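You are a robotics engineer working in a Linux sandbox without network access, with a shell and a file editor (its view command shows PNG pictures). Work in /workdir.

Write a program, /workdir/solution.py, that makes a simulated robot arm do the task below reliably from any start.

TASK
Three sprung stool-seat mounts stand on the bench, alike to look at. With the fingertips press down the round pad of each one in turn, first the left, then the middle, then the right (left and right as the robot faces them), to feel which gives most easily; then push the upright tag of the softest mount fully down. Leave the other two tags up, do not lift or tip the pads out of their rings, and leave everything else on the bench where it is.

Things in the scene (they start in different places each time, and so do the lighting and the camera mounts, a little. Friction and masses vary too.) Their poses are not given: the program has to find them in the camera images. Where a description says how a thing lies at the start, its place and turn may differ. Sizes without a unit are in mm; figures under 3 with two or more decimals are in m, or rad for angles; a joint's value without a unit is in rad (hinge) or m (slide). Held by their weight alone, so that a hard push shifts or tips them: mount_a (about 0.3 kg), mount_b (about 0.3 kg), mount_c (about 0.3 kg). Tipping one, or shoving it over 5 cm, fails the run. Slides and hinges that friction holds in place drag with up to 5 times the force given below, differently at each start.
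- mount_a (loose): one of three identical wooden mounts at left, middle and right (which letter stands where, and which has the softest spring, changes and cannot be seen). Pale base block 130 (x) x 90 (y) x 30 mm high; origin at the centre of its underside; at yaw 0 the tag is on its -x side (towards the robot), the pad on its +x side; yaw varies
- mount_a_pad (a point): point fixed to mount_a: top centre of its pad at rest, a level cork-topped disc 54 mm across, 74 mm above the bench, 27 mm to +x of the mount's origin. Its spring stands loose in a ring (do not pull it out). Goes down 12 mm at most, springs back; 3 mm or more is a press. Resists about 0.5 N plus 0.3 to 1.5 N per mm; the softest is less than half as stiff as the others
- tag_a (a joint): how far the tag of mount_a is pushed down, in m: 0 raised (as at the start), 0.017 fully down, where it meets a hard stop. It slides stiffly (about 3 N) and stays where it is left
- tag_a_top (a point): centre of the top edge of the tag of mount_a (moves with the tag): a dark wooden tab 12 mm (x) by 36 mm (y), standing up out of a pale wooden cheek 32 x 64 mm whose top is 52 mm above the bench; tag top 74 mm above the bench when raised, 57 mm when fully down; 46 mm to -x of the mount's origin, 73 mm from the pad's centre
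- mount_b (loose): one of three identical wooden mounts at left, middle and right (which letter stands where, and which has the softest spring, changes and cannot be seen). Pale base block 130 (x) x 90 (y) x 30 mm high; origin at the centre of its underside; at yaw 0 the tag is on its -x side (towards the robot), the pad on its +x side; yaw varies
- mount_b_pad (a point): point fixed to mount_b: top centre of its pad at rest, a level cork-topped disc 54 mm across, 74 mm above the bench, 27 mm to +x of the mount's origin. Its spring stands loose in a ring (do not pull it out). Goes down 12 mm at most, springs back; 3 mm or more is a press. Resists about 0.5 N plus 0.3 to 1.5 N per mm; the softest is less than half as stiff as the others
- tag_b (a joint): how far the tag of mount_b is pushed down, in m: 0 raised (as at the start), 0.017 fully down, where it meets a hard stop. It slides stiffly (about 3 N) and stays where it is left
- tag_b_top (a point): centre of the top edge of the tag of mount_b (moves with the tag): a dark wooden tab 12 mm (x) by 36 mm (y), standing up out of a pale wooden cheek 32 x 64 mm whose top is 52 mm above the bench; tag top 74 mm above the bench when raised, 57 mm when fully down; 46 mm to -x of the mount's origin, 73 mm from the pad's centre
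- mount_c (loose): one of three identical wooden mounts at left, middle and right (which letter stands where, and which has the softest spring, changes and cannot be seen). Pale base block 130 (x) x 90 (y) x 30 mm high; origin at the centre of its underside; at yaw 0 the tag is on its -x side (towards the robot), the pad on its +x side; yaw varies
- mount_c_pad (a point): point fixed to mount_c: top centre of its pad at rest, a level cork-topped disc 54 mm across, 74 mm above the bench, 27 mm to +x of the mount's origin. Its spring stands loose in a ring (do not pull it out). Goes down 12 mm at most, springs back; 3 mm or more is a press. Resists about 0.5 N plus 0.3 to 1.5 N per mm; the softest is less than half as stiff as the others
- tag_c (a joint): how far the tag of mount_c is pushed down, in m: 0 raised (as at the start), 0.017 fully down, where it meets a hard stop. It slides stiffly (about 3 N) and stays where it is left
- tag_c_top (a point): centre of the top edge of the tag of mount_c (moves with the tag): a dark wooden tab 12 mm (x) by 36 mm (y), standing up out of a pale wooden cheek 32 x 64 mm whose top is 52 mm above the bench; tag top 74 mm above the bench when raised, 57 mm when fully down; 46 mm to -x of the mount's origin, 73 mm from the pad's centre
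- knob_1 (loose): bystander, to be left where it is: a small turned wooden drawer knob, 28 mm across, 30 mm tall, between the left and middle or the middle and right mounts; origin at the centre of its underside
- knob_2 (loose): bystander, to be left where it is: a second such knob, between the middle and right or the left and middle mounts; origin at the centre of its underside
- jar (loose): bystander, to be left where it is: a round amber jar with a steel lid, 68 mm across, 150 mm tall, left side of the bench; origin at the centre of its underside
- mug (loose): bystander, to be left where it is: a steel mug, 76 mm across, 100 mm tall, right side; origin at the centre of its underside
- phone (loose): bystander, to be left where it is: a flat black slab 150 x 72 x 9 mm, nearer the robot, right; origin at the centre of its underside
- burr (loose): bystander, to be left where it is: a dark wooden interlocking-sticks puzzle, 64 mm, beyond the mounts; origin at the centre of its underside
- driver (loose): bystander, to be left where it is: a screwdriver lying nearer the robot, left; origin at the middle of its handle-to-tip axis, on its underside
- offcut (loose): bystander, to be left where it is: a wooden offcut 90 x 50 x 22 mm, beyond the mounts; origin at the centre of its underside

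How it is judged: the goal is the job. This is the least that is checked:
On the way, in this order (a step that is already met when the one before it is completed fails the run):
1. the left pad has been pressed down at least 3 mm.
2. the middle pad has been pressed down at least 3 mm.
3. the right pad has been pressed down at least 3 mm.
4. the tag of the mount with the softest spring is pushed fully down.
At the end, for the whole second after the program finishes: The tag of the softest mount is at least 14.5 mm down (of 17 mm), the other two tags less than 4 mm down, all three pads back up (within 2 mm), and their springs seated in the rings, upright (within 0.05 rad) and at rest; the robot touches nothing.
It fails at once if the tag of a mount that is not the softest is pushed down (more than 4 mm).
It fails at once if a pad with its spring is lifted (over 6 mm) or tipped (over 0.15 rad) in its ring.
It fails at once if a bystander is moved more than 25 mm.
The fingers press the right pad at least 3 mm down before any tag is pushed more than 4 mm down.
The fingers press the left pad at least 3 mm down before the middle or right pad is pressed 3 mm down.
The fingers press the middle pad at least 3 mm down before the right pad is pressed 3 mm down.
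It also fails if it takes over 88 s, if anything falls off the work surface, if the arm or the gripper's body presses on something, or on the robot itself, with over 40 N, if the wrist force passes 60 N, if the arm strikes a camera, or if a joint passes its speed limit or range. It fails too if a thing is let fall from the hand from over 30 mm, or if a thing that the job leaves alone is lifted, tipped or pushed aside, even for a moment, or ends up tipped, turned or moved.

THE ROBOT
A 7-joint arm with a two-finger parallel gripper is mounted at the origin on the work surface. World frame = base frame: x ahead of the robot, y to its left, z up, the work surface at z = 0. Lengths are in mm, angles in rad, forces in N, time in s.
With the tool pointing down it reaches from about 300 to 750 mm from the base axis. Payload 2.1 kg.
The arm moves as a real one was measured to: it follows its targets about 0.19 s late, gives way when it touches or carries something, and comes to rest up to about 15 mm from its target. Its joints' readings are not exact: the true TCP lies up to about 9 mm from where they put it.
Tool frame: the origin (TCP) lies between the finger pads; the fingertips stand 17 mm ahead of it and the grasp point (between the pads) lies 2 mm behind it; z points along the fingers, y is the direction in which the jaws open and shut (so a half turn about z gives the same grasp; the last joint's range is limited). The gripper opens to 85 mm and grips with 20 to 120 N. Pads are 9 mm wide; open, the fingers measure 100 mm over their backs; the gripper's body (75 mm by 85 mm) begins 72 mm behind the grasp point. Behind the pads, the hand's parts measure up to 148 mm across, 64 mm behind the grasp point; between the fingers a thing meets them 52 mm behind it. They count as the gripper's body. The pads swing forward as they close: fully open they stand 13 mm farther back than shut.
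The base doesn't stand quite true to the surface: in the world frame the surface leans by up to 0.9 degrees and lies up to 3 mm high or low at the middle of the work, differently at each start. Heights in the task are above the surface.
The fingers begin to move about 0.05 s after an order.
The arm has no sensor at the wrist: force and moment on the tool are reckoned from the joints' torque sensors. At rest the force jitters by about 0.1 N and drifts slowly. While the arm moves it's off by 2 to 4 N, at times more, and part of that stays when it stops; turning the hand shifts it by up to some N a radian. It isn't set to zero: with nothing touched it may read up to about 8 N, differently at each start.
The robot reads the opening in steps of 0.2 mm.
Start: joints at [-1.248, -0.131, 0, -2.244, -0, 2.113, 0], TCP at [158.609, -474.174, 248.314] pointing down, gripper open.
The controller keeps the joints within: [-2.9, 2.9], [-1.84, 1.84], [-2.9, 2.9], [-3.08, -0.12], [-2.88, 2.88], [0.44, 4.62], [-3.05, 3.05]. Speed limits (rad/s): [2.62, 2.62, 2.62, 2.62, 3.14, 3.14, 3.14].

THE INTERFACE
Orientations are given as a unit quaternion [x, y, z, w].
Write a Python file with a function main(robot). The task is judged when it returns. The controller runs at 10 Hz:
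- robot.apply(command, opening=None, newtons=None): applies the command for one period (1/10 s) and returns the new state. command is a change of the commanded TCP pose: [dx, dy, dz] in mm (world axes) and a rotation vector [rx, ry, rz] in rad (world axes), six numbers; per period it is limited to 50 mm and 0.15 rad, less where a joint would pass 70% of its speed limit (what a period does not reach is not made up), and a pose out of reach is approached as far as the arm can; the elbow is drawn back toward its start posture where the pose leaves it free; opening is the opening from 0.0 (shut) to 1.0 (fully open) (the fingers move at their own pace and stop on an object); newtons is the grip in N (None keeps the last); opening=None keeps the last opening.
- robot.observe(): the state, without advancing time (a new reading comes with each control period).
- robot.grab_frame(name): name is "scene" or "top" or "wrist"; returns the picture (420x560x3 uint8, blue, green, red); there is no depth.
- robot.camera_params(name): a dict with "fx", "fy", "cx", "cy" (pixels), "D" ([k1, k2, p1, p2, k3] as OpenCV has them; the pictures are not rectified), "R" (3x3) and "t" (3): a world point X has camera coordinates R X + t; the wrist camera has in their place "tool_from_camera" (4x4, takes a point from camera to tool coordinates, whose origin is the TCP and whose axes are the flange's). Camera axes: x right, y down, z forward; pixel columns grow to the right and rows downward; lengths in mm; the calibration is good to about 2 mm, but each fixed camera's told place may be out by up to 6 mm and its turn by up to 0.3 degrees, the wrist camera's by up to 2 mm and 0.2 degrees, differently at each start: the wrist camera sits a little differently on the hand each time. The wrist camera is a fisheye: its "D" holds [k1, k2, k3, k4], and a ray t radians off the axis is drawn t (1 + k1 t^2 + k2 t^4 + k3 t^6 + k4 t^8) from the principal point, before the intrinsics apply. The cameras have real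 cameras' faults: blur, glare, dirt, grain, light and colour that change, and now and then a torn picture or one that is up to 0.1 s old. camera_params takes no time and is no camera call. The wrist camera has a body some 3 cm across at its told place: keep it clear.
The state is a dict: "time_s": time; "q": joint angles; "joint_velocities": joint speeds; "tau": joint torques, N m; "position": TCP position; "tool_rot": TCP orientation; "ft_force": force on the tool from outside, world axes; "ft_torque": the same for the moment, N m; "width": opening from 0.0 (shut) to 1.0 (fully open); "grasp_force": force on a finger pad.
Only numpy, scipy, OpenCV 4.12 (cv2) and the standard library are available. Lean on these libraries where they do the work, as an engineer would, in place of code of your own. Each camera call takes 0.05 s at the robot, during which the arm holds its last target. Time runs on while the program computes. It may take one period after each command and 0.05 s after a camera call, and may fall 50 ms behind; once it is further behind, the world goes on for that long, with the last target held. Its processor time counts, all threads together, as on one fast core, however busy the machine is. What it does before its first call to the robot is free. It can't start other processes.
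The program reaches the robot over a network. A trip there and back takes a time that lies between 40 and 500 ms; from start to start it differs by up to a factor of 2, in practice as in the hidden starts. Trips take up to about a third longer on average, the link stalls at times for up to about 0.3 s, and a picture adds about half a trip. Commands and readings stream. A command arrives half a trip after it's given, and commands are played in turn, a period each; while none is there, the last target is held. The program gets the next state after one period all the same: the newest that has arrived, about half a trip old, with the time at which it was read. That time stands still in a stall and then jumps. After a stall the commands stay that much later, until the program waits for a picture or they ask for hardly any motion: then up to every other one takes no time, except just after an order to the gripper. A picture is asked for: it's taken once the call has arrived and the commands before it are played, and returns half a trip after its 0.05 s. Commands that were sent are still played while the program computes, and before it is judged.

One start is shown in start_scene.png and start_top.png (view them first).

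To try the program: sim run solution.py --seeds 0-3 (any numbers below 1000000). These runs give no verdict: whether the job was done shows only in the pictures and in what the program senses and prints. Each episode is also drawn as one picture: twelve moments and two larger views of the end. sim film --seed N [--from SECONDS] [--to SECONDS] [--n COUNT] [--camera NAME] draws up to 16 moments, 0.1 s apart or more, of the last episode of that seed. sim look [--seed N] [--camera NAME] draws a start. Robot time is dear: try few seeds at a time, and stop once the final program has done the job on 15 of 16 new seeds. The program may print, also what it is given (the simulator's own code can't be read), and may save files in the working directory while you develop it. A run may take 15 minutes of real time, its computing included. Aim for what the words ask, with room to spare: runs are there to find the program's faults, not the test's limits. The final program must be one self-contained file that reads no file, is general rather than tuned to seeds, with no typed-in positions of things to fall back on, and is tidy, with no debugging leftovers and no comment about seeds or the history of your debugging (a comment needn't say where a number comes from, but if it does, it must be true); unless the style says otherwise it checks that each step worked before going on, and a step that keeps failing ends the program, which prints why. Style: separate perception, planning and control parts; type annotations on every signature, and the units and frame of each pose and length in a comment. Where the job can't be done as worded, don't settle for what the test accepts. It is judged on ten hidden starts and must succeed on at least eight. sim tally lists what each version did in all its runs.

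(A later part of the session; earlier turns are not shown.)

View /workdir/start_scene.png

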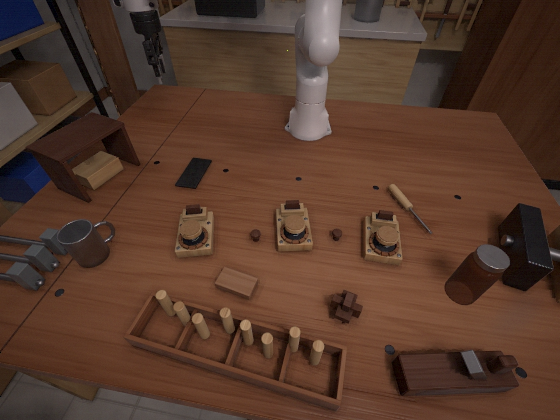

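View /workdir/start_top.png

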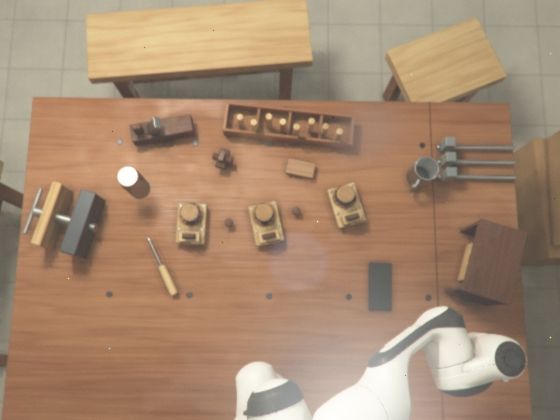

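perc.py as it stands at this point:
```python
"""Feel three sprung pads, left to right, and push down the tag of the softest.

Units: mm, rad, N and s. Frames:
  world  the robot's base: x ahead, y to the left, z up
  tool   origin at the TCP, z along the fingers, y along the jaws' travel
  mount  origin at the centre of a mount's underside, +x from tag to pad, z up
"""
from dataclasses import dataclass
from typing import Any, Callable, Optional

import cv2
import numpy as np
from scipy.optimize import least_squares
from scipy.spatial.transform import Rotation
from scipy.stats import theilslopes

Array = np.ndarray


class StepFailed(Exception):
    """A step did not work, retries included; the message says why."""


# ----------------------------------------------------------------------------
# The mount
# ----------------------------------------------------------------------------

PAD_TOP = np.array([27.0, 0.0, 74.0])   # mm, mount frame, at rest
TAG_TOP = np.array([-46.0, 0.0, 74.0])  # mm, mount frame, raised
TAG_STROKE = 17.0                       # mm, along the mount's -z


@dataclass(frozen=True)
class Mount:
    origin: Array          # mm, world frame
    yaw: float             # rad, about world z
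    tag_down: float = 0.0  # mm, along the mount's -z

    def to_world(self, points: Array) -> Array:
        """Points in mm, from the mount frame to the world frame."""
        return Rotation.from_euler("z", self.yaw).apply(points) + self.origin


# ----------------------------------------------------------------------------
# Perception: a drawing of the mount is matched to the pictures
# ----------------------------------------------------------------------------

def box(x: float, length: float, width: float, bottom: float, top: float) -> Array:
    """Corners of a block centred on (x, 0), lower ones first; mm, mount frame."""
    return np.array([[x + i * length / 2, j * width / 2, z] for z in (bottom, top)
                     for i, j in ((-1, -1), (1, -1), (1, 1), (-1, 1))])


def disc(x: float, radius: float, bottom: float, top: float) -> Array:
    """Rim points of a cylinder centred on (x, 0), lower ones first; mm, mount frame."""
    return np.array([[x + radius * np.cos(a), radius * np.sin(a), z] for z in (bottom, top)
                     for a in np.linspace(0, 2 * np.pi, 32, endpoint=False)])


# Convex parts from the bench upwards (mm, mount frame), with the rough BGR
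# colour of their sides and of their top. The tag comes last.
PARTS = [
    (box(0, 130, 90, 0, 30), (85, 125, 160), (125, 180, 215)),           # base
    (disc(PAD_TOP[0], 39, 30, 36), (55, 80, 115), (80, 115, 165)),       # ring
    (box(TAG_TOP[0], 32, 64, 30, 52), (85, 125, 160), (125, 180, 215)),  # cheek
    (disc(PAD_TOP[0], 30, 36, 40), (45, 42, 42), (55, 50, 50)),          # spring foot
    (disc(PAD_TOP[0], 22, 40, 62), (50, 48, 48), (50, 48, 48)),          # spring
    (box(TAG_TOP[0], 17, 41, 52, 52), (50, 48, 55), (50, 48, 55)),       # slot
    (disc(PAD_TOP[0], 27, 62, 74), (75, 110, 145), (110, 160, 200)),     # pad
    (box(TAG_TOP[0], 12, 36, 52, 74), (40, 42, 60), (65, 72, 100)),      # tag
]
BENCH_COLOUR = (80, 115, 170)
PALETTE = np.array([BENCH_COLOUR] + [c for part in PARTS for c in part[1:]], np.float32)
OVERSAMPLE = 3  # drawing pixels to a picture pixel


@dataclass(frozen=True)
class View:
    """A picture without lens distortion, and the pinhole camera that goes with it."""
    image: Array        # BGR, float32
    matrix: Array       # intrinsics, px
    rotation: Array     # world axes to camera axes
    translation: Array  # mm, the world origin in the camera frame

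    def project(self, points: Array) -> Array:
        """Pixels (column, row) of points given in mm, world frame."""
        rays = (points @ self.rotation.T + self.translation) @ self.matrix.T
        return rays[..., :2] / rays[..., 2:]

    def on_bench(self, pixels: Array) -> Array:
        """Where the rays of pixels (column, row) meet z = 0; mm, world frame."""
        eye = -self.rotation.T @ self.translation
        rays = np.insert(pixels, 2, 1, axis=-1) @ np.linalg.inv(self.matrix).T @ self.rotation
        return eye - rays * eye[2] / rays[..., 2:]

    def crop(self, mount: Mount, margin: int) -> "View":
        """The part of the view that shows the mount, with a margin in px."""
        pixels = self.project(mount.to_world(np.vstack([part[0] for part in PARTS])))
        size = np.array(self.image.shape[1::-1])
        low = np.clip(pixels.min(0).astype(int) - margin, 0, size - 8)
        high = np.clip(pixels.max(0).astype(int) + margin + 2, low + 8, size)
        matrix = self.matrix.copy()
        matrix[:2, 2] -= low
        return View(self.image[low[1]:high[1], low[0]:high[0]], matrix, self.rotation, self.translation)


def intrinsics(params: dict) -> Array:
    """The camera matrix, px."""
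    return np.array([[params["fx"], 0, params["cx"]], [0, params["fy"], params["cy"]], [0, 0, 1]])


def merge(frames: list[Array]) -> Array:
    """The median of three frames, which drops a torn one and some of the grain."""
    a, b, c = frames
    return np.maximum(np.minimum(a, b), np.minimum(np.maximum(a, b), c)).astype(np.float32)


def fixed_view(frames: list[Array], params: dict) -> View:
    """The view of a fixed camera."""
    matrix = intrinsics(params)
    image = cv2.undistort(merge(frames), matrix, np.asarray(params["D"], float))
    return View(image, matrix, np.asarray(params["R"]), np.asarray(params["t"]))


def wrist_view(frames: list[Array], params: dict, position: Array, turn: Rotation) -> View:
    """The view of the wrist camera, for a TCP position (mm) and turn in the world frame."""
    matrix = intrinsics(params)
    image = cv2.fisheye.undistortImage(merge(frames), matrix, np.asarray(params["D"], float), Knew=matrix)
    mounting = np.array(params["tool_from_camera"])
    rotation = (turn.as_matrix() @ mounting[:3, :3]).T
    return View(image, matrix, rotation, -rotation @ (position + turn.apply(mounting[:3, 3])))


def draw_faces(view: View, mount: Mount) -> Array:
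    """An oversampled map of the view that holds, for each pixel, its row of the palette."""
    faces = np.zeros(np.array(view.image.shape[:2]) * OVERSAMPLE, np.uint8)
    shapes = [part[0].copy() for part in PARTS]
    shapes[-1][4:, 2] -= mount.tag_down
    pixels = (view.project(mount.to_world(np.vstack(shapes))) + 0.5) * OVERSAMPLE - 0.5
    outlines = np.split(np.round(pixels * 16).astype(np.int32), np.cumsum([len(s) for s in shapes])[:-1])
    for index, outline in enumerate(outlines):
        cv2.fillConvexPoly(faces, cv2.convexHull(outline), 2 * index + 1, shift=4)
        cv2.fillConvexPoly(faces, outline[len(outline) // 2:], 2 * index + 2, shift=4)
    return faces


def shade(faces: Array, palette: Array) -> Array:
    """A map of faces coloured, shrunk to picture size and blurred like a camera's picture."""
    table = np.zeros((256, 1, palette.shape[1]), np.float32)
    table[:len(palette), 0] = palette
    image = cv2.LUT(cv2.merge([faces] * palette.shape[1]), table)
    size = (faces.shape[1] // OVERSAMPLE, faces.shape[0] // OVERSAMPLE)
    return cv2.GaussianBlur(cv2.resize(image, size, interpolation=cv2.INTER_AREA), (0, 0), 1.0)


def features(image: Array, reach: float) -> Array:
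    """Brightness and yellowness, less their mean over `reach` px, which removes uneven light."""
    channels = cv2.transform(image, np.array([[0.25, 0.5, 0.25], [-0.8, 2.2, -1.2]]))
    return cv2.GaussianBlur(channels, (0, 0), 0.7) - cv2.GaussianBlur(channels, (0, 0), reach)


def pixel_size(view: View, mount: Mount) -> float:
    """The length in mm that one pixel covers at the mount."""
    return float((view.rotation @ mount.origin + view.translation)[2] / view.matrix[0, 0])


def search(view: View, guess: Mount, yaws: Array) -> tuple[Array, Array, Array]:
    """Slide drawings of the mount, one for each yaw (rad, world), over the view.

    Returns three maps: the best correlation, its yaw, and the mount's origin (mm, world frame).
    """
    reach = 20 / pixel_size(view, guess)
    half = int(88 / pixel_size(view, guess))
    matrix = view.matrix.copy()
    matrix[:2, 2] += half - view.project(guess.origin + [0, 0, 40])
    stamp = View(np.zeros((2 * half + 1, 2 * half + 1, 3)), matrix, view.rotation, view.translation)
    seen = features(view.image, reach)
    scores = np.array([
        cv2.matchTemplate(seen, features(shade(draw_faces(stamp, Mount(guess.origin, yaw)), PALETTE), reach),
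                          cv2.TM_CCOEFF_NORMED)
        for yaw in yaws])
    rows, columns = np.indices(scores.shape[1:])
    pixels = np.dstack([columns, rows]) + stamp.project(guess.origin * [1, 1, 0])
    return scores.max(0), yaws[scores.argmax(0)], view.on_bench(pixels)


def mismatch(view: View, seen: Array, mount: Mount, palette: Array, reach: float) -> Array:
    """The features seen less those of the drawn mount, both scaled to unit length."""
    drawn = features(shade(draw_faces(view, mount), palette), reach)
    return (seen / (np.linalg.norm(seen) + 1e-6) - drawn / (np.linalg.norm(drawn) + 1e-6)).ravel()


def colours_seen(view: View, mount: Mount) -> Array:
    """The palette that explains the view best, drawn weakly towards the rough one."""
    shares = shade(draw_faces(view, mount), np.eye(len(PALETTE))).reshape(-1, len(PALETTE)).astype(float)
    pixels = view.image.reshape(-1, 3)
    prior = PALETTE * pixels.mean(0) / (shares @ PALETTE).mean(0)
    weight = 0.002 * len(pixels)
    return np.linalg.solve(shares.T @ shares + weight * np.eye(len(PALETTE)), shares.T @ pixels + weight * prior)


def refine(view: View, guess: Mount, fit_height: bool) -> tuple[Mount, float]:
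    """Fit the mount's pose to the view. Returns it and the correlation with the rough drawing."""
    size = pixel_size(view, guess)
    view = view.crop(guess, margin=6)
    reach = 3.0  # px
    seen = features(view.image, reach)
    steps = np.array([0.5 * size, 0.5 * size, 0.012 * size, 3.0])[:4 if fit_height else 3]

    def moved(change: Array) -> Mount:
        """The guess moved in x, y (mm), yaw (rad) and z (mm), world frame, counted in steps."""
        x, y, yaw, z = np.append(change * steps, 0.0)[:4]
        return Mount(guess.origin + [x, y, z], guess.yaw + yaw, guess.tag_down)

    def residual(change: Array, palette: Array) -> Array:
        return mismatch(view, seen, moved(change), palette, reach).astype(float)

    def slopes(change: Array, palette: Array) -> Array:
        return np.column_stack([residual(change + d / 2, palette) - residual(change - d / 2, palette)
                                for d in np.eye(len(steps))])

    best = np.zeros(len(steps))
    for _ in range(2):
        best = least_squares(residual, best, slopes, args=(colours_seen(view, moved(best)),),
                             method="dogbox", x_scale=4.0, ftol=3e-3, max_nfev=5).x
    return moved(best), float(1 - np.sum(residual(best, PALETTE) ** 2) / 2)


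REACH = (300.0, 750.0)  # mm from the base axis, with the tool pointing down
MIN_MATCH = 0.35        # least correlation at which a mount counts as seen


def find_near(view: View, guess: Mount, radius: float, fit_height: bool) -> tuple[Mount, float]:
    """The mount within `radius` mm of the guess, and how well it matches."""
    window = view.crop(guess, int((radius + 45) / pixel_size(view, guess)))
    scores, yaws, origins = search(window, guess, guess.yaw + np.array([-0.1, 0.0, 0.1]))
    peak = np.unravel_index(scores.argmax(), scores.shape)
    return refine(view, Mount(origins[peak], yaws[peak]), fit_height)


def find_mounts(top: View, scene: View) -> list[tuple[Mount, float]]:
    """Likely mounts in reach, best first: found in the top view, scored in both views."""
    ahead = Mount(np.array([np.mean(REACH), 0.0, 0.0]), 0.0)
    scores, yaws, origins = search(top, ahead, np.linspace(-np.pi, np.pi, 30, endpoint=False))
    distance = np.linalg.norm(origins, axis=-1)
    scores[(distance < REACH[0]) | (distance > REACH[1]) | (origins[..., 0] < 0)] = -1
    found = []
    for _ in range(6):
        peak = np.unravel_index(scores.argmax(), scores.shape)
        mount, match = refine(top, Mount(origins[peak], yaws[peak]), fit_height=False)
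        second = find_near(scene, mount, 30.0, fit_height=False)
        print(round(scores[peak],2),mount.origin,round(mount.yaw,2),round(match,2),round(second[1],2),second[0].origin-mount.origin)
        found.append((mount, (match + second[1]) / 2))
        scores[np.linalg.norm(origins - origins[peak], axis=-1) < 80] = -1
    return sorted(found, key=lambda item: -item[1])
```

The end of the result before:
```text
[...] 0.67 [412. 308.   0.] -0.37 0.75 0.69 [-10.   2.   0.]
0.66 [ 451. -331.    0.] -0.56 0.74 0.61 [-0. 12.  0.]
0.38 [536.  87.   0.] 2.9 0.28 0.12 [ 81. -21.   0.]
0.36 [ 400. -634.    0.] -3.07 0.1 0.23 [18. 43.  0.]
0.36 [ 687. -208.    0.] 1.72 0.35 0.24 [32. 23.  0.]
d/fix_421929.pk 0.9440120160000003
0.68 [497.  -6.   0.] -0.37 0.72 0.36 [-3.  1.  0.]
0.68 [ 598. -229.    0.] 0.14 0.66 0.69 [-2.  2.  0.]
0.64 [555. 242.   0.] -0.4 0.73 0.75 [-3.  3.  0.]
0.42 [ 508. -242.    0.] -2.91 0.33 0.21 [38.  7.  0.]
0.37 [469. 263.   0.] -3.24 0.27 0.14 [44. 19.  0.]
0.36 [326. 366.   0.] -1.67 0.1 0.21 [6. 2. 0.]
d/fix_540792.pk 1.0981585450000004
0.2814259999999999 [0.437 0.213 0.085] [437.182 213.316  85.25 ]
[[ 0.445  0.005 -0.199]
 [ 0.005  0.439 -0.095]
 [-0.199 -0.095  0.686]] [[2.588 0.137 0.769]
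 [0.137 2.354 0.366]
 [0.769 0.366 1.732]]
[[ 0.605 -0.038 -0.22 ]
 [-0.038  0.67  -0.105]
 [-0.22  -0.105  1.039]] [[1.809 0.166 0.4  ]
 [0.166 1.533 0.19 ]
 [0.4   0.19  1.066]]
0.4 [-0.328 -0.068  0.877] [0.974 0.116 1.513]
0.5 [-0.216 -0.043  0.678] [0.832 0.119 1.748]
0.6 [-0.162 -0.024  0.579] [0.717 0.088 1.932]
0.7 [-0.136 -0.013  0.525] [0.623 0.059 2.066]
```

```bash
cd /workdir; python3 - <<'E'
s=open('perc.py').read()
s=s[:s.index('REACH = (300')]
s=s.replace('OVERSAMPLE = 3  # drawing pixels to a picture pixel\n','''OVERSAMPLE = 3          # drawing pixels to a picture pixel
MIN_MATCH = 0.42        # least correlation at which a mount counts as seen
REACH = (300.0, 780.0)  # mm from the base axis, between which mounts are looked for
''')
s=s.replace("from typing import Any, Callable, Optional","from typing import Any").replace("import dataclass","import dataclass, replace").replace("from scipy.stats import theilslopes\n","")
s+='''def find_near(view: View, guess: Mount, radius: float, fit_height: bool) -> tuple[Mount, float]:
    """The mount within about `radius` mm of the guess, and how well it matches."""
    window = view.crop(guess, int((radius + 45) / pixel_size(view, guess)))
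    scores, yaws, origins = search(window, guess, guess.yaw + np.array([-0.1, 0.0, 0.1]))
    peak = np.unravel_index(scores.argmax(), scores.shape)
    return refine(view, Mount(origins[peak], yaws[peak]), fit_height)


def find_mounts(top: View, scene: View) -> list[Mount]:
    """Up to three mounts, left to right: found in the top view and scored in both views."""
    ahead = Mount(np.array([np.mean(REACH), 0.0, 0.0]), 0.0)
    scores, yaws, origins = search(top, ahead, np.linspace(-np.pi, np.pi, 30, endpoint=False))
    distance = np.linalg.norm(origins, axis=-1)
    scores[(distance < REACH[0]) | (distance > REACH[1]) | (origins[..., 0] < 0)] = -1
    found = []
    for _ in range(6):
        peak = np.unravel_index(scores.argmax(), scores.shape)
        mount, match = refine(top, Mount(origins[peak], yaws[peak]), fit_height=False)
        found.append((mount, (match + find_near(scene, mount, 30.0, fit_height=False)[1]) / 2))
        scores[np.linalg.norm(origins - origins[peak], axis=-1) < 80] = -1
    best = sorted(found, key=lambda item: -item[1])[:3]
    return sorted((mount for mount, match in best if match > MIN_MATCH), key=lambda mount: -mount.origin[1])


def tag_travel_seen(view: View, mount: Mount) -> float:
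    """How far the tag is down (mm, along the mount's -z), from a slanting view."""
    view = view.crop(mount, margin=6)
    seen = features(view.image, 3.0)
    trials = [replace(mount, tag_down=down) for down in np.arange(0.0, TAG_STROKE + 0.5)]
    errors = [np.sum(mismatch(view, seen, trial, colours_seen(view, trial), 3.0) ** 2) for trial in trials]
    return trials[int(np.argmin(errors))].tag_down


# ----------------------------------------------------------------------------
# Perception: a spring's stiffness from the readings of a press
# ----------------------------------------------------------------------------

ARM_STIFFNESS = 0.55  # N for each mm that a vertical load holds the TCP above its target


@dataclass(frozen=True)
class Feel:
    touch_height: float  # mm, world z of the TCP where the fingertips meet the pad
    depth: float         # mm that the pad went down
    stiffness: float     # N/mm
    scatter: float       # N, rms distance of the readings from the fitted spring


def fit_spring(heights: Array, loads: Array) -> Feel:
    """Fit free travel, then a preloaded spring, then its end stop.

    heights: world z of the TCP in mm, at rest after each step down.
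    loads: N, a column for each way of sensing the load, each with an unknown zero.
    """
    fits = []
    for depth in np.arange(0.5, PAD_STROKE + 0.8, 0.1):
        travel = heights.min() + depth - heights
        free = travel < PAD_STROKE - 0.3
        squeeze = np.maximum(travel, 0)
        squeeze -= squeeze[free].mean()
        load = loads - PAD_PRELOAD * np.clip(travel / 0.3, 0, 1)[:, None]
        load -= load[free].mean(0)
        stiffness = squeeze[free] @ load[free].mean(1) / (squeeze[free] @ squeeze[free] + 1e-9)
        error = load - stiffness * squeeze[:, None]
        error[~free] = np.minimum(error[~free], 0)  # the end stop bears any further load
        fits.append(Feel(heights.min() + depth, depth, stiffness, np.sqrt(np.mean(error ** 2))))
    return min(fits, key=lambda feel: feel.scatter)


# ----------------------------------------------------------------------------
# Control
# ----------------------------------------------------------------------------

PERIOD = 0.1                    # s
UP = np.array([0.0, 0.0, 1.0])  # world frame
FINGERTIP = 17.0                # mm ahead of the TCP, along tool z


class Arm:
    """Moves the shut hand, pointing down, and keeps track of its commanded pose."""

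    def __init__(self, robot: Any) -> None:
        self.robot = robot
        self.state = robot.observe()
        self.target = self.position.copy()  # mm, commanded TCP, world frame
        self.target_turn = self.turn        # commanded tool axes, world frame
        self.trip = 0.0                     # s, the network's round trip

    @property
    def position(self) -> Array:
        """The TCP in mm, world frame."""
        return np.asarray(self.state["position"], float)

    @property
    def turn(self) -> Rotation:
        """The tool's axes in the world frame."""
        return Rotation.from_quat(self.state["tool_rot"])

    @property
    def force(self) -> float:
        """The force on the tool along world z, in N, with an unknown zero."""
        return float(self.state["ft_force"][2])

    @property
    def give(self) -> float:
        """How far the TCP is above its target, in mm along world z."""
        return float(self.position[2] - self.target[2])

    @property
    def time(self) -> float:
        """The time of the newest reading, in s."""
        return float(self.state["time_s"])

    def frames(self, camera: str) -> list[Array]:
        """Three pictures; the time they take also tells the network's round trip."""
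        frames, times = [], []
        for _ in range(3):
            frames.append(self.robot.grab_frame(camera))
            self.state = self.robot.observe()
            times.append(self.time)
        self.trip = float(np.clip((np.diff(times).min() - 0.05) / 1.5, 0.04, 0.7))
        return frames

    def command(self, target: Array, turn: Rotation) -> None:
        """Command a TCP pose (mm, world frame) for one period."""
        change = np.concatenate([target - self.target, (turn * self.target_turn.inv()).as_rotvec()])
        self.state = self.robot.apply(change, opening=0.0, newtons=60.0)
        self.target, self.target_turn = target, turn

    def settle(self) -> None:
        """Hold the target until fresh readings show the TCP at rest."""
        start = self.time
        while self.time < start + 3.0:
            time, position = self.time, self.position
            self.command(self.target, self.target_turn)
            slow = np.linalg.norm(self.position - position) < 1.5 * (self.time - time)  # under 1.5 mm/s
            if slow and self.time > start + 0.35 + self.trip:
                return

    def glide(self, target: Array, yaw: float | None = None, speed: float = 220.0) -> None:
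        """Ease the target along a line to a point (mm) and yaw (rad), world frame, at a mean speed in mm/s."""
        start, start_turn = self.target, self.target_turn
        turn = start_turn if yaw is None else Rotation.from_euler("xz", [np.pi, yaw])
        swing = (turn * start_turn.inv()).as_rotvec()
        duration = max(np.linalg.norm(target - start) / speed, np.linalg.norm(swing) / 0.7, 2 * PERIOD)
        for share in np.linspace(0, 1, int(np.ceil(duration / PERIOD)) + 1)[1:]:
            eased = share * share * (3 - 2 * share)
            self.command(start + eased * (target - start), Rotation.from_rotvec(eased * swing) * start_turn)

    def place(self, point: Array, yaw: float, tolerance: float, speed: float = 220.0) -> None:
        """Bring the TCP to rest at a point (mm) and yaw (rad), world frame.

        The target is corrected until the TCP is within `tolerance` mm across, and twice that in height.
        """
        self.glide(point, yaw, speed)
        self.settle()
        for _ in range(4):
            error = point - self.position
            if np.linalg.norm(error[:2]) < tolerance and abs(error[2]) < 2 * tolerance:
                return
            if np.linalg.norm(error) > 30:
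                break
            self.glide(self.target + error)
            self.settle()
        if np.linalg.norm(point - self.position) > 2 * tolerance + 4:
            raise StepFailed(f"the arm stopped at {self.position.round()} instead of {point.round()}")

    def bear_down(self, unloaded: Array, give: float) -> None:
        """Command a point (mm, world frame), drawn towards the base so that the push stays vertical.

        An arm that gives way upwards by `give` mm also gives way outwards, the more so near its base.
        """
        outward = unloaded * [1, 1, 0]
        self.command(unloaded - max(give, 0.0) * 230 * outward / (outward @ outward), self.target_turn)

    def press(self, load: float, floor: float) -> tuple[Array, Array]:
        """Step down until the load reaches `load` N or the TCP reaches world z `floor` mm, then let go.

        The force reading is poor while the arm moves, so each step is read at rest.
        Returns the TCP's heights (mm, world z) and the loads (N) by force reading and by the arm's give.
        """
        start, start_give = self.target, self.give
        heights, loads = [], []
        for descent in np.arange(3.5, 70.0, 3.5):
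            self.bear_down(start - descent * UP, self.give - start_give)
            self.settle()
            heights.append(self.position[2])
            loads.append([self.force, ARM_STIFFNESS * self.give])
            rise = np.subtract(loads[-1], loads[0])
            if rise.min() > load or rise.max() > 2 * load or heights[-1] < floor:
                break
        self.glide(start, speed=50.0)
        return np.array(heights), np.array(loads)

    def push_to_stop(self, stop: Array, slack: float, max_force: float) -> bool:
        """Push down on to a hard stop expected with the TCP at `stop` (mm, world frame), then let go.

        Returns whether a stop was felt within `slack` mm of that height, using up to `max_force` N.
        """
        start, start_force, start_give = self.target, self.force, self.give
        heights, forces = [], []
        stopped = False
        for descent in np.arange(1.5, 110.0, 1.5):
            give = min((self.force - start_force) / ARM_STIFFNESS, self.give - start_give - 5)
            self.bear_down(start - descent * UP, give)
            heights.append(self.position[2])
            forces.append(self.force - start_force)
            rise_in_place = forces[-1] - np.array(forces)[np.array(heights) < heights[-1] + 0.5].min()
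            stopped = heights[-1] < stop[2] + slack and rise_in_place > 4
            if stopped or forces[-1] > max_force or heights[-1] < stop[2] - slack:
                break
        self.glide(start, speed=60.0)
        return stopped


# ----------------------------------------------------------------------------
# Planning
# ----------------------------------------------------------------------------

NAMES = ("left", "middle", "right")
ATTEMPTS = 3
LOOK_HEIGHT = 120.0   # mm of TCP above the pad: the whole mount shows, the fingers clear the jar
CLOSE_HEIGHT = 45.0   # mm of TCP above the pad, for the close look before the tag is pushed
PRESS_LOAD = 9.0      # N, takes the stiffest pad well past MIN_PRESS
MIN_PRESS = 4.0       # mm of pad travel that counts as a press
CLEAR_RATIO = 1.45    # the next softest spring must feel this many times as stiff as the softest
LAST_PRESS = 58.0     # s, after which another press would leave too little time for the tag
LAST_PUSH = 74.0      # s, after which another push would overrun the time allowed


def hand_yaw(mount: Mount) -> float:
    """The yaw (rad, world) that lines the jaws up with the tag, with the camera on the robot's side."""
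    return (mount.yaw + np.pi / 2) % np.pi - np.pi / 2


def look(arm: Arm) -> View:
    """The wrist camera's view from where the arm rests."""
    frames = arm.frames("wrist")
    return wrist_view(frames, arm.robot.camera_params("wrist"), arm.position, arm.turn)


def rise(arm: Arm) -> None:
    """Go straight up to the height at which the hand travels."""
    arm.glide(arm.target + max(PAD_TOP[2] + LOOK_HEIGHT - arm.target[2], 0.0) * UP, speed=150.0)


def survey(arm: Arm) -> list[Mount]:
    """The three mounts, left to right, from the fixed cameras."""
    for _ in range(ATTEMPTS):
        top, scene = (fixed_view(arm.frames(name), arm.robot.camera_params(name)) for name in ("top", "scene"))
        mounts = find_mounts(top, scene)
        if len(mounts) == 3:
            return mounts
    raise StepFailed(f"the fixed cameras show {len(mounts)} mounts instead of three")


def inspect(arm: Arm, guess: Mount, aside: float = 0.0) -> tuple[Mount, View]:
    """Hover over the pad, `aside` mm along the mount's y, and locate the mount with the wrist camera."""
    for attempt in range(ATTEMPTS):
        arm.place(guess.to_world(PAD_TOP + [12 * attempt, aside, LOOK_HEIGHT]), hand_yaw(guess), tolerance=20.0)
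        view = look(arm)
        mount, match = find_near(view, guess, 30.0, fit_height=True)
        if match > MIN_MATCH and np.linalg.norm(mount.origin - guess.origin) < 45:
            return mount, view
    raise StepFailed(f"the wrist camera shows no mount near {guess.origin.round()}")


def feel_pad(arm: Arm, mount: Mount, name: str) -> Feel:
    """From above the mount, press its pad, check that it went down, and rise again."""
    touch = mount.to_world(PAD_TOP) + FINGERTIP * UP  # mm, TCP, world frame
    for attempt in range(ATTEMPTS):
        arm.place(touch + (14 + 6 * attempt) * UP, hand_yaw(mount), tolerance=4.0, speed=90.0)
        heights, loads = arm.press(PRESS_LOAD + 2 * attempt, floor=touch[2] - PAD_STROKE - 12)
        feel = fit_spring(heights, loads)
        print(f"{name} pad: {feel.depth:.1f} mm down, {feel.stiffness:.2f} N/mm, scatter {feel.scatter:.2f} N")
        if feel.depth > MIN_PRESS and feel.stiffness > 0.12 and feel.scatter < 1.0:
            rise(arm)
            return feel
    raise StepFailed(f"the {name} pad does not give like a spring")


def pick_softest(arm: Arm, mounts: list[Mount], stiffness: list[float]) -> int:
    """The index of the softest mount, given each one's N/mm; a close call is felt again."""
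    readings = [[value] for value in stiffness]
    while True:
        means = [np.mean(values) for values in readings]
        softest, runner_up = np.argsort(means)[:2]
        if means[runner_up] > CLEAR_RATIO * means[softest]:
            return int(softest)
        if arm.time > LAST_PRESS:
            raise StepFailed(f"no pad is clearly the softest: {np.round(means, 2)} N/mm")
        again = min(softest, runner_up, key=lambda index: len(readings[index]))
        readings[again].append(feel_pad(arm, inspect(arm, mounts[again])[0], NAMES[again]).stiffness)


def look_closely(arm: Arm, mount: Mount) -> Mount:
    """Locate the mount from just above it, where the camera looks straight down on the tag."""
    pad = mount.to_world(PAD_TOP)  # mm, world frame
    arm.glide(pad + LOOK_HEIGHT * UP, hand_yaw(mount))
    for attempt in range(ATTEMPTS):
        arm.place(pad + (CLOSE_HEIGHT + 20 * attempt) * UP, hand_yaw(mount), tolerance=10.0, speed=100.0)
        view = look(arm)
        finger_row = int(view.project(arm.position + arm.turn.apply([-10.0, 0.0, FINGERTIP]))[1])
        seen, match = refine(replace(view, image=view.image[:finger_row]),
                             replace(find_near(view, mount, 10.0, fit_height=True)[0]), fit_height=True)
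        if match > MIN_MATCH and np.linalg.norm(seen.origin - mount.origin) < 20:
            return seen
    raise StepFailed("the close view does not show the softest mount where it was")


def push_tag(arm: Arm, mount: Mount, touch_height: float) -> None:
    """Push the tag to its stop and check by touch and by sight that it is down.

    touch_height: world z in mm of the TCP on meeting this mount's pad, which is level with the raised tag.
    """
    for _ in range(ATTEMPTS):
        mount = look_closely(arm, mount)
        touch = np.append(mount.to_world(TAG_TOP)[:2], touch_height)  # mm, TCP, world frame
        arm.glide(touch + 25 * UP, speed=100.0)
        arm.place(touch + 9 * UP, hand_yaw(mount), tolerance=1.2, speed=40.0)
        stopped = arm.push_to_stop(touch - TAG_STROKE * UP, slack=3.5, max_force=30.0)
        rise(arm)
        slanted, view = inspect(arm, mount, aside=-np.copysign(110.0, mount.origin[1]))
        travel = tag_travel_seen(view, slanted)
        print(f"tag: stop {'felt' if stopped else 'not felt'}, seen {travel:.0f} mm down")
        if travel >= (11 if stopped else 16):
            return
        if arm.time > LAST_PUSH:
            break
    raise StepFailed("the tag did not go fully down")


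def main(robot: Any) -> None:
    """Press the left, middle and right pads, then push down the tag of the softest mount."""
    arm = Arm(robot)
    try:
        mounts, feels = [], []
        for name, guess in zip(NAMES, survey(arm)):
            mounts.append(inspect(arm, guess)[0])
            feels.append(feel_pad(arm, mounts[-1], name))
        softest = pick_softest(arm, mounts, [feel.stiffness for feel in feels])
        push_tag(arm, mounts[softest], feels[softest].touch_height)
        print(f"Done: the {NAMES[softest]} mount is the softest and its tag is down.")
    except StepFailed as failure:
        print(f"Stopped: {failure}.")
        rise(arm)
        arm.settle()
'''
s=s.replace("TAG_STROKE = 17.0                       # mm, along the mount's -z\n","""TAG_STROKE = 17.0                       # mm, along the mount's -z
PAD_STROKE = 12.0                       # mm, along the mount's -z
PAD_PRELOAD = 0.5                       # N
""")
open('solution.py','w').write(s)
E
cat > tail.txt <<'E'

import pickle
_main=main
def main(robot):
    np.set_printoptions(precision=2,suppress=True,linewidth=220)
    D={'log':[],'calls':[]};A=[]
    def wrap(o,n,show=None):
        f=o[n] if isinstance(o,dict) else getattr(o,n)
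        def g(*a,**k):
            i=len(D['log']);r=f(*a,**k)
            D['calls'].append((n,i,len(D['log']),[dict(x.__dict__) if isinstance(x,Mount) else x for x in a if not isinstance(x,(Arm,View))],dict(r.__dict__) if hasattr(r,'__dict__') else (dict(r[0].__dict__) if n=='inspect' else r)))
            if show: print(' ',n,round(D['log'][-1][1]['time_s'],1),show(a,r))
            return r
        o.__setitem__(n,g) if isinstance(o,dict) else setattr(o,n,g)
    c=Arm.command
    def cc(s,t,r): c(s,t,r);D['log'].append((t,s.state))
    Arm.command=cc
    G=globals()
    wrap(G,'look');wrap(G,'fit_spring');wrap(G,'inspect');wrap(G,'look_closely');wrap(Arm,'push_to_stop');wrap(Arm,'press');wrap(Arm,'place')
    try:_main(robot)
    finally:
        k=int(abs(robot.camera_params('top')['t'][0])*1e4);print('id',k)
        pickle.dump(D,open(f'd/run_{k}.pk','wb'))
E
cat > an.py <<'E'
import sys,pickle,glob,os
from solution import *
np.set_printoptions(precision=1,suppress=True,linewidth=220)
n=int(sys.argv[1]);v=len(sys.argv)>2
for f in sorted(glob.glob('d/run_*.pk'),key=os.path.getmtime)[-n:]:
    D=pickle.load(open(f,'rb'));L=D['log'];print(f)
    for nm,i,j,a,r in D['calls']:
        if nm=='look':view=View(**r)
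        if nm in('inspect','look_closely'):
            m=Mount(**r);print(' ',nm,'t %.1f'%L[j-1][1]['time_s'],m.origin,'%.2f match %.2f'%(m.yaw,refine(view,m,True)[1]))
        if nm=='place' and v:print('    place',j-i,L[j-1][1]['position']-a[0])
        if nm=='press':
            P=np.array([s['position'] for t,s in L[i:j]]);F=np.array([s['ft_force'] for t,s in L[i:j]]);k=F[:,2].argmax();pr=(j-i,P[k]-P[0],F[k]-F[0])
        if nm=='fit_spring':
            h,l=a;print('    press',*pr,'touch-vis %.1f'%(r['touch_height']-91-m.origin[2]),'kF %.2f kS %.2f k %.2f'%(fit_spring(h,l[:,:1]).stiffness,fit_spring(h,l[:,1:]).stiffness,r['stiffness']))
            if v:print('     ',r['touch_height']-h,'\n     ',l[:,0]-l[0,0],'\n     ',l[:,1]-l[0,1])
        if nm=='push_to_stop':
            P=np.array([s['position'] for t,s in L[i:j]])-a[0];F=np.array([s['ft_force'] for t,s in L[i:j]]);F-=F[0];k=F[:,2].argmax();print('    push',r,P[0],P[k],F[k])
            if v:print(P[::2].T,'\n',F[::2].T)
E
cat solution.py tail.txt > dbg.py; sim run dbg.py --seeds 0-2; python3 an.py 3 v
```

```text
seed 0: ran (80.78 s, 2.32 s of it while the program computed)
  peaks (forces smoothed over 0.04 s; joint_speed as a share of its limit): {'wrist_N': 17.49, 'joint_speed': 0.25}
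  printed:
    left pad: 8.3 mm down, 1.15 N/mm, scatter 0.39 N
    middle pad: 12.2 mm down, 0.40 N/mm, scatter 0.16 N
    right pad: 10.8 mm down, 0.84 N/mm, scatter 0.21 N
    tag: stop felt, seen 9 mm down
    tag: stop felt, seen 9 mm down
    tag: stop felt, seen 9 mm down
    Stopped: the tag did not go fully down.
    id 316242
seed 1: ran (60.38 s, 1.63 s of it while the program computed)
  peaks (forces smoothed over 0.04 s; joint_speed as a share of its limit): {'wrist_N': 17.1, 'joint_speed': 0.45}
  printed:
    left pad: 11.3 mm down, 0.79 N/mm, scatter 0.15 N
    middle pad: 8.6 mm down, 1.15 N/mm, scatter 0.13 N
    right pad: 12.7 mm down, 0.43 N/mm, scatter 0.22 N
    tag: stop felt, seen 11 mm down
    Done: the right mount is the softest and its tag is down.
    id 5966
seed 2: ran (76.28 s, 2.02 s of it while the program computed)
  peaks (forces smoothed over 0.04 s; joint_speed as a share of its limit): {'wrist_N': 17.98, 'joint_speed': 0.25}
  printed:
    left pad: 7.5 mm down, 1.20 N/mm, scatter 0.38 N
    middle pad: 12.0 mm down, 0.83 N/mm, scatter 0.22 N
    right pad: 12.3 mm down, 0.43 N/mm, scatter 0.25 N
    tag: stop felt, seen 10 mm down
    tag: stop felt, seen 10 mm down
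    Stopped: the tag did not go fully down.
    id 421929
seed 0 drawn, picture: /workdir/pics/film_17_0.png
seed 1 drawn, picture: /workdir/pics/film_17_1.png
seed 2 drawn, picture: /workdir/pics/film_17_2.png
3 run
d/run_5966.pk
    place 54 [-1.9 -3.3 -3.8]
  inspect t 7.0 [474.6 248.1   0.4] -0.35 match 0.70
    place 17 [-3.4 -0.8 -1.2]
    press 79 [  0.6  -3.2 -22.5] [-0.6 -2.1 10. ] touch-vis 1.5 kF 0.80 kS 0.79 k 0.79
      [-10.2  -6.5  -3.    0.1   1.3   2.7   4.2   5.6   7.    8.5   9.9  11.3] 
      [ 0.   0.4 -0.3  0.2  1.6  2.8  4.2  5.3  6.   7.3  8.2  9.8] 
      [ 0.  -0.1 -0.1  0.1  1.4  2.5  3.7  4.8  5.9  7.1  8.2  9.4]
    place 20 [ 1.2 -2.7 -2.9]
  inspect t 19.7 [502.9 -58.7   0.6] 0.37 match 0.73
    place 25 [-1.7  0.7  0.5]
    press 79 [  1.1   1.2 -21.8] [-0.6  1.6 10.8] touch-vis 1.3 kF 1.11 kS 1.18 k 1.15
      [-10.9  -7.4  -4.   -0.6   0.8   1.9   2.9   4.1   5.2   6.4   7.5   8.6] 
      [ 0.  -0.3 -0.6 -0.2  1.4  2.4  3.7  4.8  6.2  7.6  8.6 10.1] 
      [ 0.   0.   0.1  0.1  1.2  2.6  3.9  5.2  6.5  7.8  9.2 10.5]
    place 21 [-3.  -0.5 -2.8]
  inspect t 33.2 [ 487.7 -314.7    3.3] -0.46 match 0.64
    place 29 [1.3 0.5 0.6]
    press 92 [  1.4   0.9 -27.8] [-1.3  1.8 10.8] touch-vis -0.5 kF 0.43 kS 0.42 k 0.43
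      [-11.9  -8.6  -5.1  -1.7   0.8   2.6   4.7   6.7   8.7  10.7  12.4  12.5  12.7] 
      [ 0.  -0.3 -0.2 -0.1  0.6  1.4  2.4  3.6  4.4  4.9  4.8  7.1 10.4] 
      [0.  0.1 0.1 0.2 0.7 1.6 2.4 3.3 4.1 4.9 5.9 7.8 9.6]
    place 13 [-0.9  2.8 -2.4]
  look_closely t 47.9 [ 490.1 -314.3    5.3] -0.46 match 0.60
    place 28 [-1.   0.6 -0.3]
    push True [-1.   0.6 25.7] [-0.4 -0.1 -0.3] [-5.5  4.3 14.4]
[[-1.  -0.9 -0.7 -0.6 -0.4 -0.4 -0.4 -0.4 -0.5 -0.5 -0.5 -0.5 -0.5 -0.4 -0.4 -0.4 -0.4 -0.2  0.   3.2]
 [ 0.6  0.4  0.2  0.  -0.2 -0.1 -0.2 -0.2 -0.1  0.   0.   0.   0.1 -0.1 -0.1 -0.1 -0.1 -0.2 -0.3 -2.3]
 [25.7 25.1 22.4 19.1 17.1 17.1 17.  16.  13.1 10.2  7.1  4.1  1.1 -0.  -0.1 -0.2 -0.2 -0.   0.4  6.4]] 
 [[ 0.   0.1 -0.  -0.2 -1.9 -2.  -2.3 -2.3 -2.4 -2.7 -2.8 -2.9 -3.3 -3.6 -4.1 -5.  -5.4 -4.1 -1.3 -1.9]
 [ 0.  -0.4  0.2  0.7  1.9  1.9  2.2  2.3  2.   1.3  2.   2.2  2.2  2.7  3.2  3.9  4.3  3.5  1.8  2.5]
 [ 0.  -0.   0.   0.1  4.1  3.8  5.2  5.2  5.   5.2  4.6  4.3  3.9  7.1  9.1 12.7 13.8  6.9 -2.1 -3. ]]
    place 19 [-1.6  2.2 -2.9]
  inspect t 58.5 [ 491.1 -315.5    4.7] -0.46 match 0.70
d/run_421929.pk
    place 46 [-5.  -3.5 -2.1]
  inspect t 6.5 [414.7 302.3   0.9] -0.37 match 0.72
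    place 41 [-0.8 -0.2 -1.8]
    press 74 [ -1.5  -0.5 -15.9] [-1.9  0.   9.9] touch-vis 3.8 kF 1.23 kS 1.18 k 1.20
      [-8.2 -8.  -4.3 -0.8  0.9  1.9  3.   4.1  5.3  6.4  7.5] 
      [0.  0.  0.7 0.8 1.9 3.  4.7 6.2 7.5 8.8 9.8] 
      [ 0.   1.8  1.7  1.7  2.7  4.1  5.4  6.7  8.   9.3 10.6]
    place 29 [-2.8 -0.8 -2.8]
  inspect t 22.0 [ 545.4 -115.2   -1.6] -0.62 match 0.71
    place 19 [-2.7 -0.8 -1.2]
    press 92 [ -0.3   3.4 -22.7] [-3.1 -0.3 12.9] touch-vis 2.0 kF 0.83 kS 0.83 k 0.83
      [-9.8 -5.9 -2.4  0.1  1.3  2.8  4.1  5.5  7.   8.3  9.8 11.2 12. ] 
      [ 0.  -0.1 -0.9 -0.1  1.1  2.4  3.8  5.3  6.3  7.2  8.2  9.  13.2] 
      [ 0.  -0.2 -0.2  0.3  1.6  2.7  3.9  5.   6.2  7.3  8.5  9.6 11.1]
    place 19 [-2.4  1.6 -2.4]
  inspect t 36.3 [ 442.8 -342.9   -3.1] -0.56 match 0.73
    place 18 [-2.4  0.7 -1. ]
    press 92 [  0.4   2.1 -24.2] [-4.2  2.4 15. ] touch-vis 1.1 kF 0.50 kS 0.39 k 0.43
      [-10.8  -6.9  -3.5  -0.2   1.5   3.6   5.6   7.6   9.7  11.7  12.   12.2  12.3] 
      [ 0.  -0.6 -1.  -0.3  0.1  1.8  2.4  3.7  4.6  5.8  9.4 12.2 15. ] 
      [ 0.  -0.2 -0.2 -0.1  0.9  1.7  2.5  3.3  4.1  4.9  6.7  8.5 10.4]
    place 14 [-0.6  3.  -2.2]
  look_closely t 50.2 [ 443.3 -340.8   -1.2] -0.56 match 0.62
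    place 31 [-0.9  0.8 -0.2]
    push True [-0.9  0.7 25.8] [-0.3  0.8 -0.2] [-5.   2.7 17.6]
[[-0.9 -0.8 -0.6 -0.5 -0.2 -0.2 -0.3 -0.3 -0.3 -0.3 -0.4 -0.5 -0.5 -0.5 -0.5 -0.4 -0.4 -0.3 -0.3 -0.2 -0.1  2.6]
 [ 0.7  0.6  0.4  0.3  0.   0.  -0.   0.  -0.   0.1  0.3  0.4  0.5  0.6  0.7  0.8  0.8  0.7  0.7  0.7  0.7 -1.8]
 [25.8 25.3 22.7 19.4 17.2 17.2 17.1 17.  17.  16.3 15.  13.8 11.8  9.   6.   3.   0.1 -0.2 -0.2  0.   0.4  6.6]] 
 [[ 0.  -0.3 -0.5 -1.  -2.3 -2.5 -2.6 -2.9 -3.7 -3.  -2.7 -2.  -1.8 -1.8 -2.2 -1.8 -3.2 -5.  -4.9 -4.4 -2.  -1. ]
 [ 0.  -0.1 -0.1  0.3  1.2  1.2  1.3  1.8  2.4  2.2  1.3  0.9  0.6  0.3  1.   1.5  0.8  2.6  2.6  2.2 -0.  -0.4]
 [ 0.   0.3  0.8  0.6  5.8  5.1  6.3  9.  12.2 12.4 11.9 11.6 11.4 11.6 11.4 12.  12.3 17.5 17.3 10.2 -0.2 -1.2]]
    place 18 [-1.3  2.4 -3. ]
  inspect t 61.5 [ 443.4 -342.6   -1.9] -0.57 match 0.63
    place 13 [-2.9  0.1 -2.3]
  look_closely t 63.9 [ 443.2 -340.7   -1.5] -0.56 match 0.63
    place 31 [-0.9  0.8 -0.2]
    push True [-0.9  0.8 25.8] [ 0.7 -0.6  0.1] [-2.6  0.6  7.6]
[[-0.9 -0.7 -0.5 -0.4 -0.2 -0.1  0.1  0.3  0.4  0.5  0.7  0.7  0.8  3.3]
 [ 0.8  0.7  0.5  0.4  0.2  0.1 -0.1 -0.2 -0.4 -0.4 -0.6 -0.6 -0.6 -2.4]
 [25.8 25.3 22.8 19.4 16.4 13.5 11.   7.6  4.8  1.8  0.1  0.1  0.2  4.6]] 
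 [[ 0.  -0.1  0.1  0.7  0.6 -0.3 -0.5 -0.9 -0.9 -0.9 -2.7 -2.6 -1.6  0.3]
 [ 0.   0.3 -0.4 -1.1 -0.7 -1.2 -0.8 -1.2 -1.6 -1.3  0.7  0.6 -0.3 -1.4]
 [ 0.   0.6  0.5  0.5  0.5  1.6  1.4  1.8  1.4  2.2  6.9  7.4  3.5  0.6]]
    place 18 [-1.2  2.2 -3.1]
  inspect t 73.6 [ 443.4 -342.5   -1.5] -0.57 match 0.62
d/run_316242.pk
    place 44 [-6.5 -3.3 -1.1]
  inspect t 6.0 [413.4 215.7   4.6] -0.09 match 0.70
    place 16 [-3.1 -1.2 -0.9]
    press 70 [ -0.4  -0.8 -19.4] [-3.3 -0.9 12.2] touch-vis 2.0 kF 1.18 kS 1.10 k 1.15
      [-10.   -6.3  -2.7   0.3   1.3   2.5   3.7   4.8   6.    7.1   8.3] 
      [ 0.   0.4  1.2  2.4  3.   4.4  5.5  6.9  8.6 10.1 11.6] 
      [ 0.  -0.1 -0.2  0.1  1.5  2.7  4.   5.3  6.6  7.9  9.2]
    place 21 [-2.4 -0.6 -2.7]
  inspect t 17.7 [503.5 -87.1   1.9] -0.00 match 0.73
    place 17 [-3.1 -1.5 -1.3]
    press 82 [ -0.1   2.1 -22.7] [-3.6  0.1 14.7] touch-vis 2.1 kF 0.41 kS 0.37 k 0.40
      [-9.8 -6.  -2.5  0.3  2.1  4.2  6.3  8.4 10.5 12.  12.  12.2] 
      [ 0.   0.4 -0.1  0.8  1.9  2.7  3.1  4.3  5.1  9.5 10.7 14.8] 
      [ 0.  -0.2 -0.2  0.2  1.1  1.9  2.7  3.5  4.2  5.4  7.3  9.1]
    place 18 [-1.7  1.5 -2.9]
  inspect t 30.5 [ 511.5 -213.7    1.7] -0.09 match 0.75
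    place 17 [-2.2  1.1 -1.5]
    press 76 [ -0.5   1.4 -22. ] [ 0.4 -0.9  9.9] touch-vis 1.3 kF 0.86 kS 0.81 k 0.84
      [-10.6  -6.7  -3.3  -0.3   0.9   2.4   3.8   5.2   6.6   8.    9.4  10.8] 
      [ 0.  -0.1  0.5  0.5  1.4  2.3  3.6  5.   6.7  7.8  8.5  9.6] 
      [ 0.  -0.2 -0.2  0.1  1.4  2.5  3.6  4.8  5.9  7.1  8.3  9.4]
    place 14 [-2.3  1.7 -1.9]
  look_closely t 42.9 [502.9 -84.7   3.8] 0.00 match 0.59
    place 30 [-1.1  0.2 -0.3]
    push True [-1.1  0.2 25.7] [ 0.2  0.4 -0.3] [-4.5  1.9 17.5]
[[-1.1 -0.8 -0.5 -0.2  0.   0.1  0.1  0.1  0.1  0.   0.1  0.1  0.3  0.2  0.2  0.2  0.3  0.4  3.9]
 [ 0.2  0.2  0.2  0.1  0.   0.1  0.1  0.1  0.2  0.3  0.4  0.4  0.4  0.4  0.4  0.5  0.4  0.4 -0.5]
 [25.7 25.  22.4 19.1 16.8 16.8 16.  13.3 10.3  7.3  4.3  1.4 -0.1 -0.2 -0.3 -0.3 -0.1  0.1  6.5]] 
 [[ 0.   0.  -0.3  0.6 -1.  -1.6 -1.7 -0.7 -0.8 -1.5 -0.7 -0.9 -3.3 -3.  -4.1 -4.  -2.9 -0.4  0.6]
 [ 0.  -0.  -0.4  0.   0.  -0.2 -0.3  0.6  1.4  1.3  1.5  1.3  1.6  1.6  1.8  1.9  1.6  1.   0.3]
 [ 0.   0.  -0.   0.2  3.6  4.5  4.7  4.6  5.1  5.8  5.6  5.2 10.7 11.7 15.8 16.3  9.4  1.9  0.5]]
    place 16 [-1.9 -1.  -3.3]
  inspect t 53.3 [504.4 -86.4   3.4] -0.01 match 0.64
    place 14 [-2.5 -0.9 -2. ]
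  look_closely t 55.8 [503.  -84.6   3.7] 0.01 match 0.59
    place 34 [-1.   0.2 -0.3]
    push True [-1.   0.2 25.8] [ 1.6 -0.6 -0. ] [-3.6  0.3  5.3]
[[-1.  -0.7 -0.4 -0.2  0.1  0.4  0.7  0.9  1.1  1.3  1.6  1.6  1.7  5.5]
 [ 0.2  0.1  0.  -0.  -0.1 -0.2 -0.3 -0.4 -0.4 -0.5 -0.6 -0.6 -0.6 -1.1]
 [25.8 25.1 22.5 19.2 16.3 13.4 10.5  7.6  4.8  1.8 -0.  -0.   0.2  5.7]] 
 [[ 0.   0.1  1.   1.1  0.5  0.3  0.5  1.   0.2 -0.5 -3.7 -3.6 -1.3 -0.7]
 [ 0.  -0.4 -0.8 -1.1 -0.6 -0.1  0.3  0.5  0.2  0.1  0.4  0.3 -0.2 -0.3]
 [ 0.  -0.   0.4 -0.1  0.7 -0.2 -0.9 -0.4 -0.5 -0.   5.2  5.2  0.  -0.9]]
    place 15 [-1.9 -0.9 -3.2]
  inspect t 65.5 [504.4 -86.4   3.3] -0.01 match 0.64
    place 14 [-2.5 -0.8 -2. ]
  look_closely t 68.1 [502.9 -84.6   3.5] 0.00 match 0.58
    place 34 [-1.   0.2 -0.2]
    push True [-1.   0.2 25.8] [ 1.6 -0.6 -0. ] [-4.8  0.9  6.1]
[[-1.  -0.7 -0.4 -0.2  0.1  0.4  0.7  0.9  1.1  1.3  1.6  1.6  1.8  5.7]
 [ 0.2  0.1  0.  -0.  -0.1 -0.2 -0.3 -0.4 -0.4 -0.5 -0.6 -0.6 -0.6 -1.2]
 [25.8 25.1 22.6 19.4 16.2 13.4 10.5  7.6  4.6  1.7 -0.  -0.   0.2  6.1]] 
 [[ 0.  -0.2 -0.8 -1.1 -0.9 -1.4 -1.7 -2.1 -2.  -2.4 -4.8 -4.8 -2.4 -1.5]
 [ 0.  -0.  -0.6 -0.7  0.   0.1 -0.4 -0.5 -0.1  0.1  0.8  0.9  0.5  0.1]
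 [ 0.   0.2 -0.1 -0.3  0.4  0.3  1.   0.4  1.6  1.3  5.8  6.1  0.7  0.2]]
    place 15 [-1.9 -1.  -3.3]
  inspect t 77.8 [504.4 -86.2   3.7] -0.01 match 0.64
```

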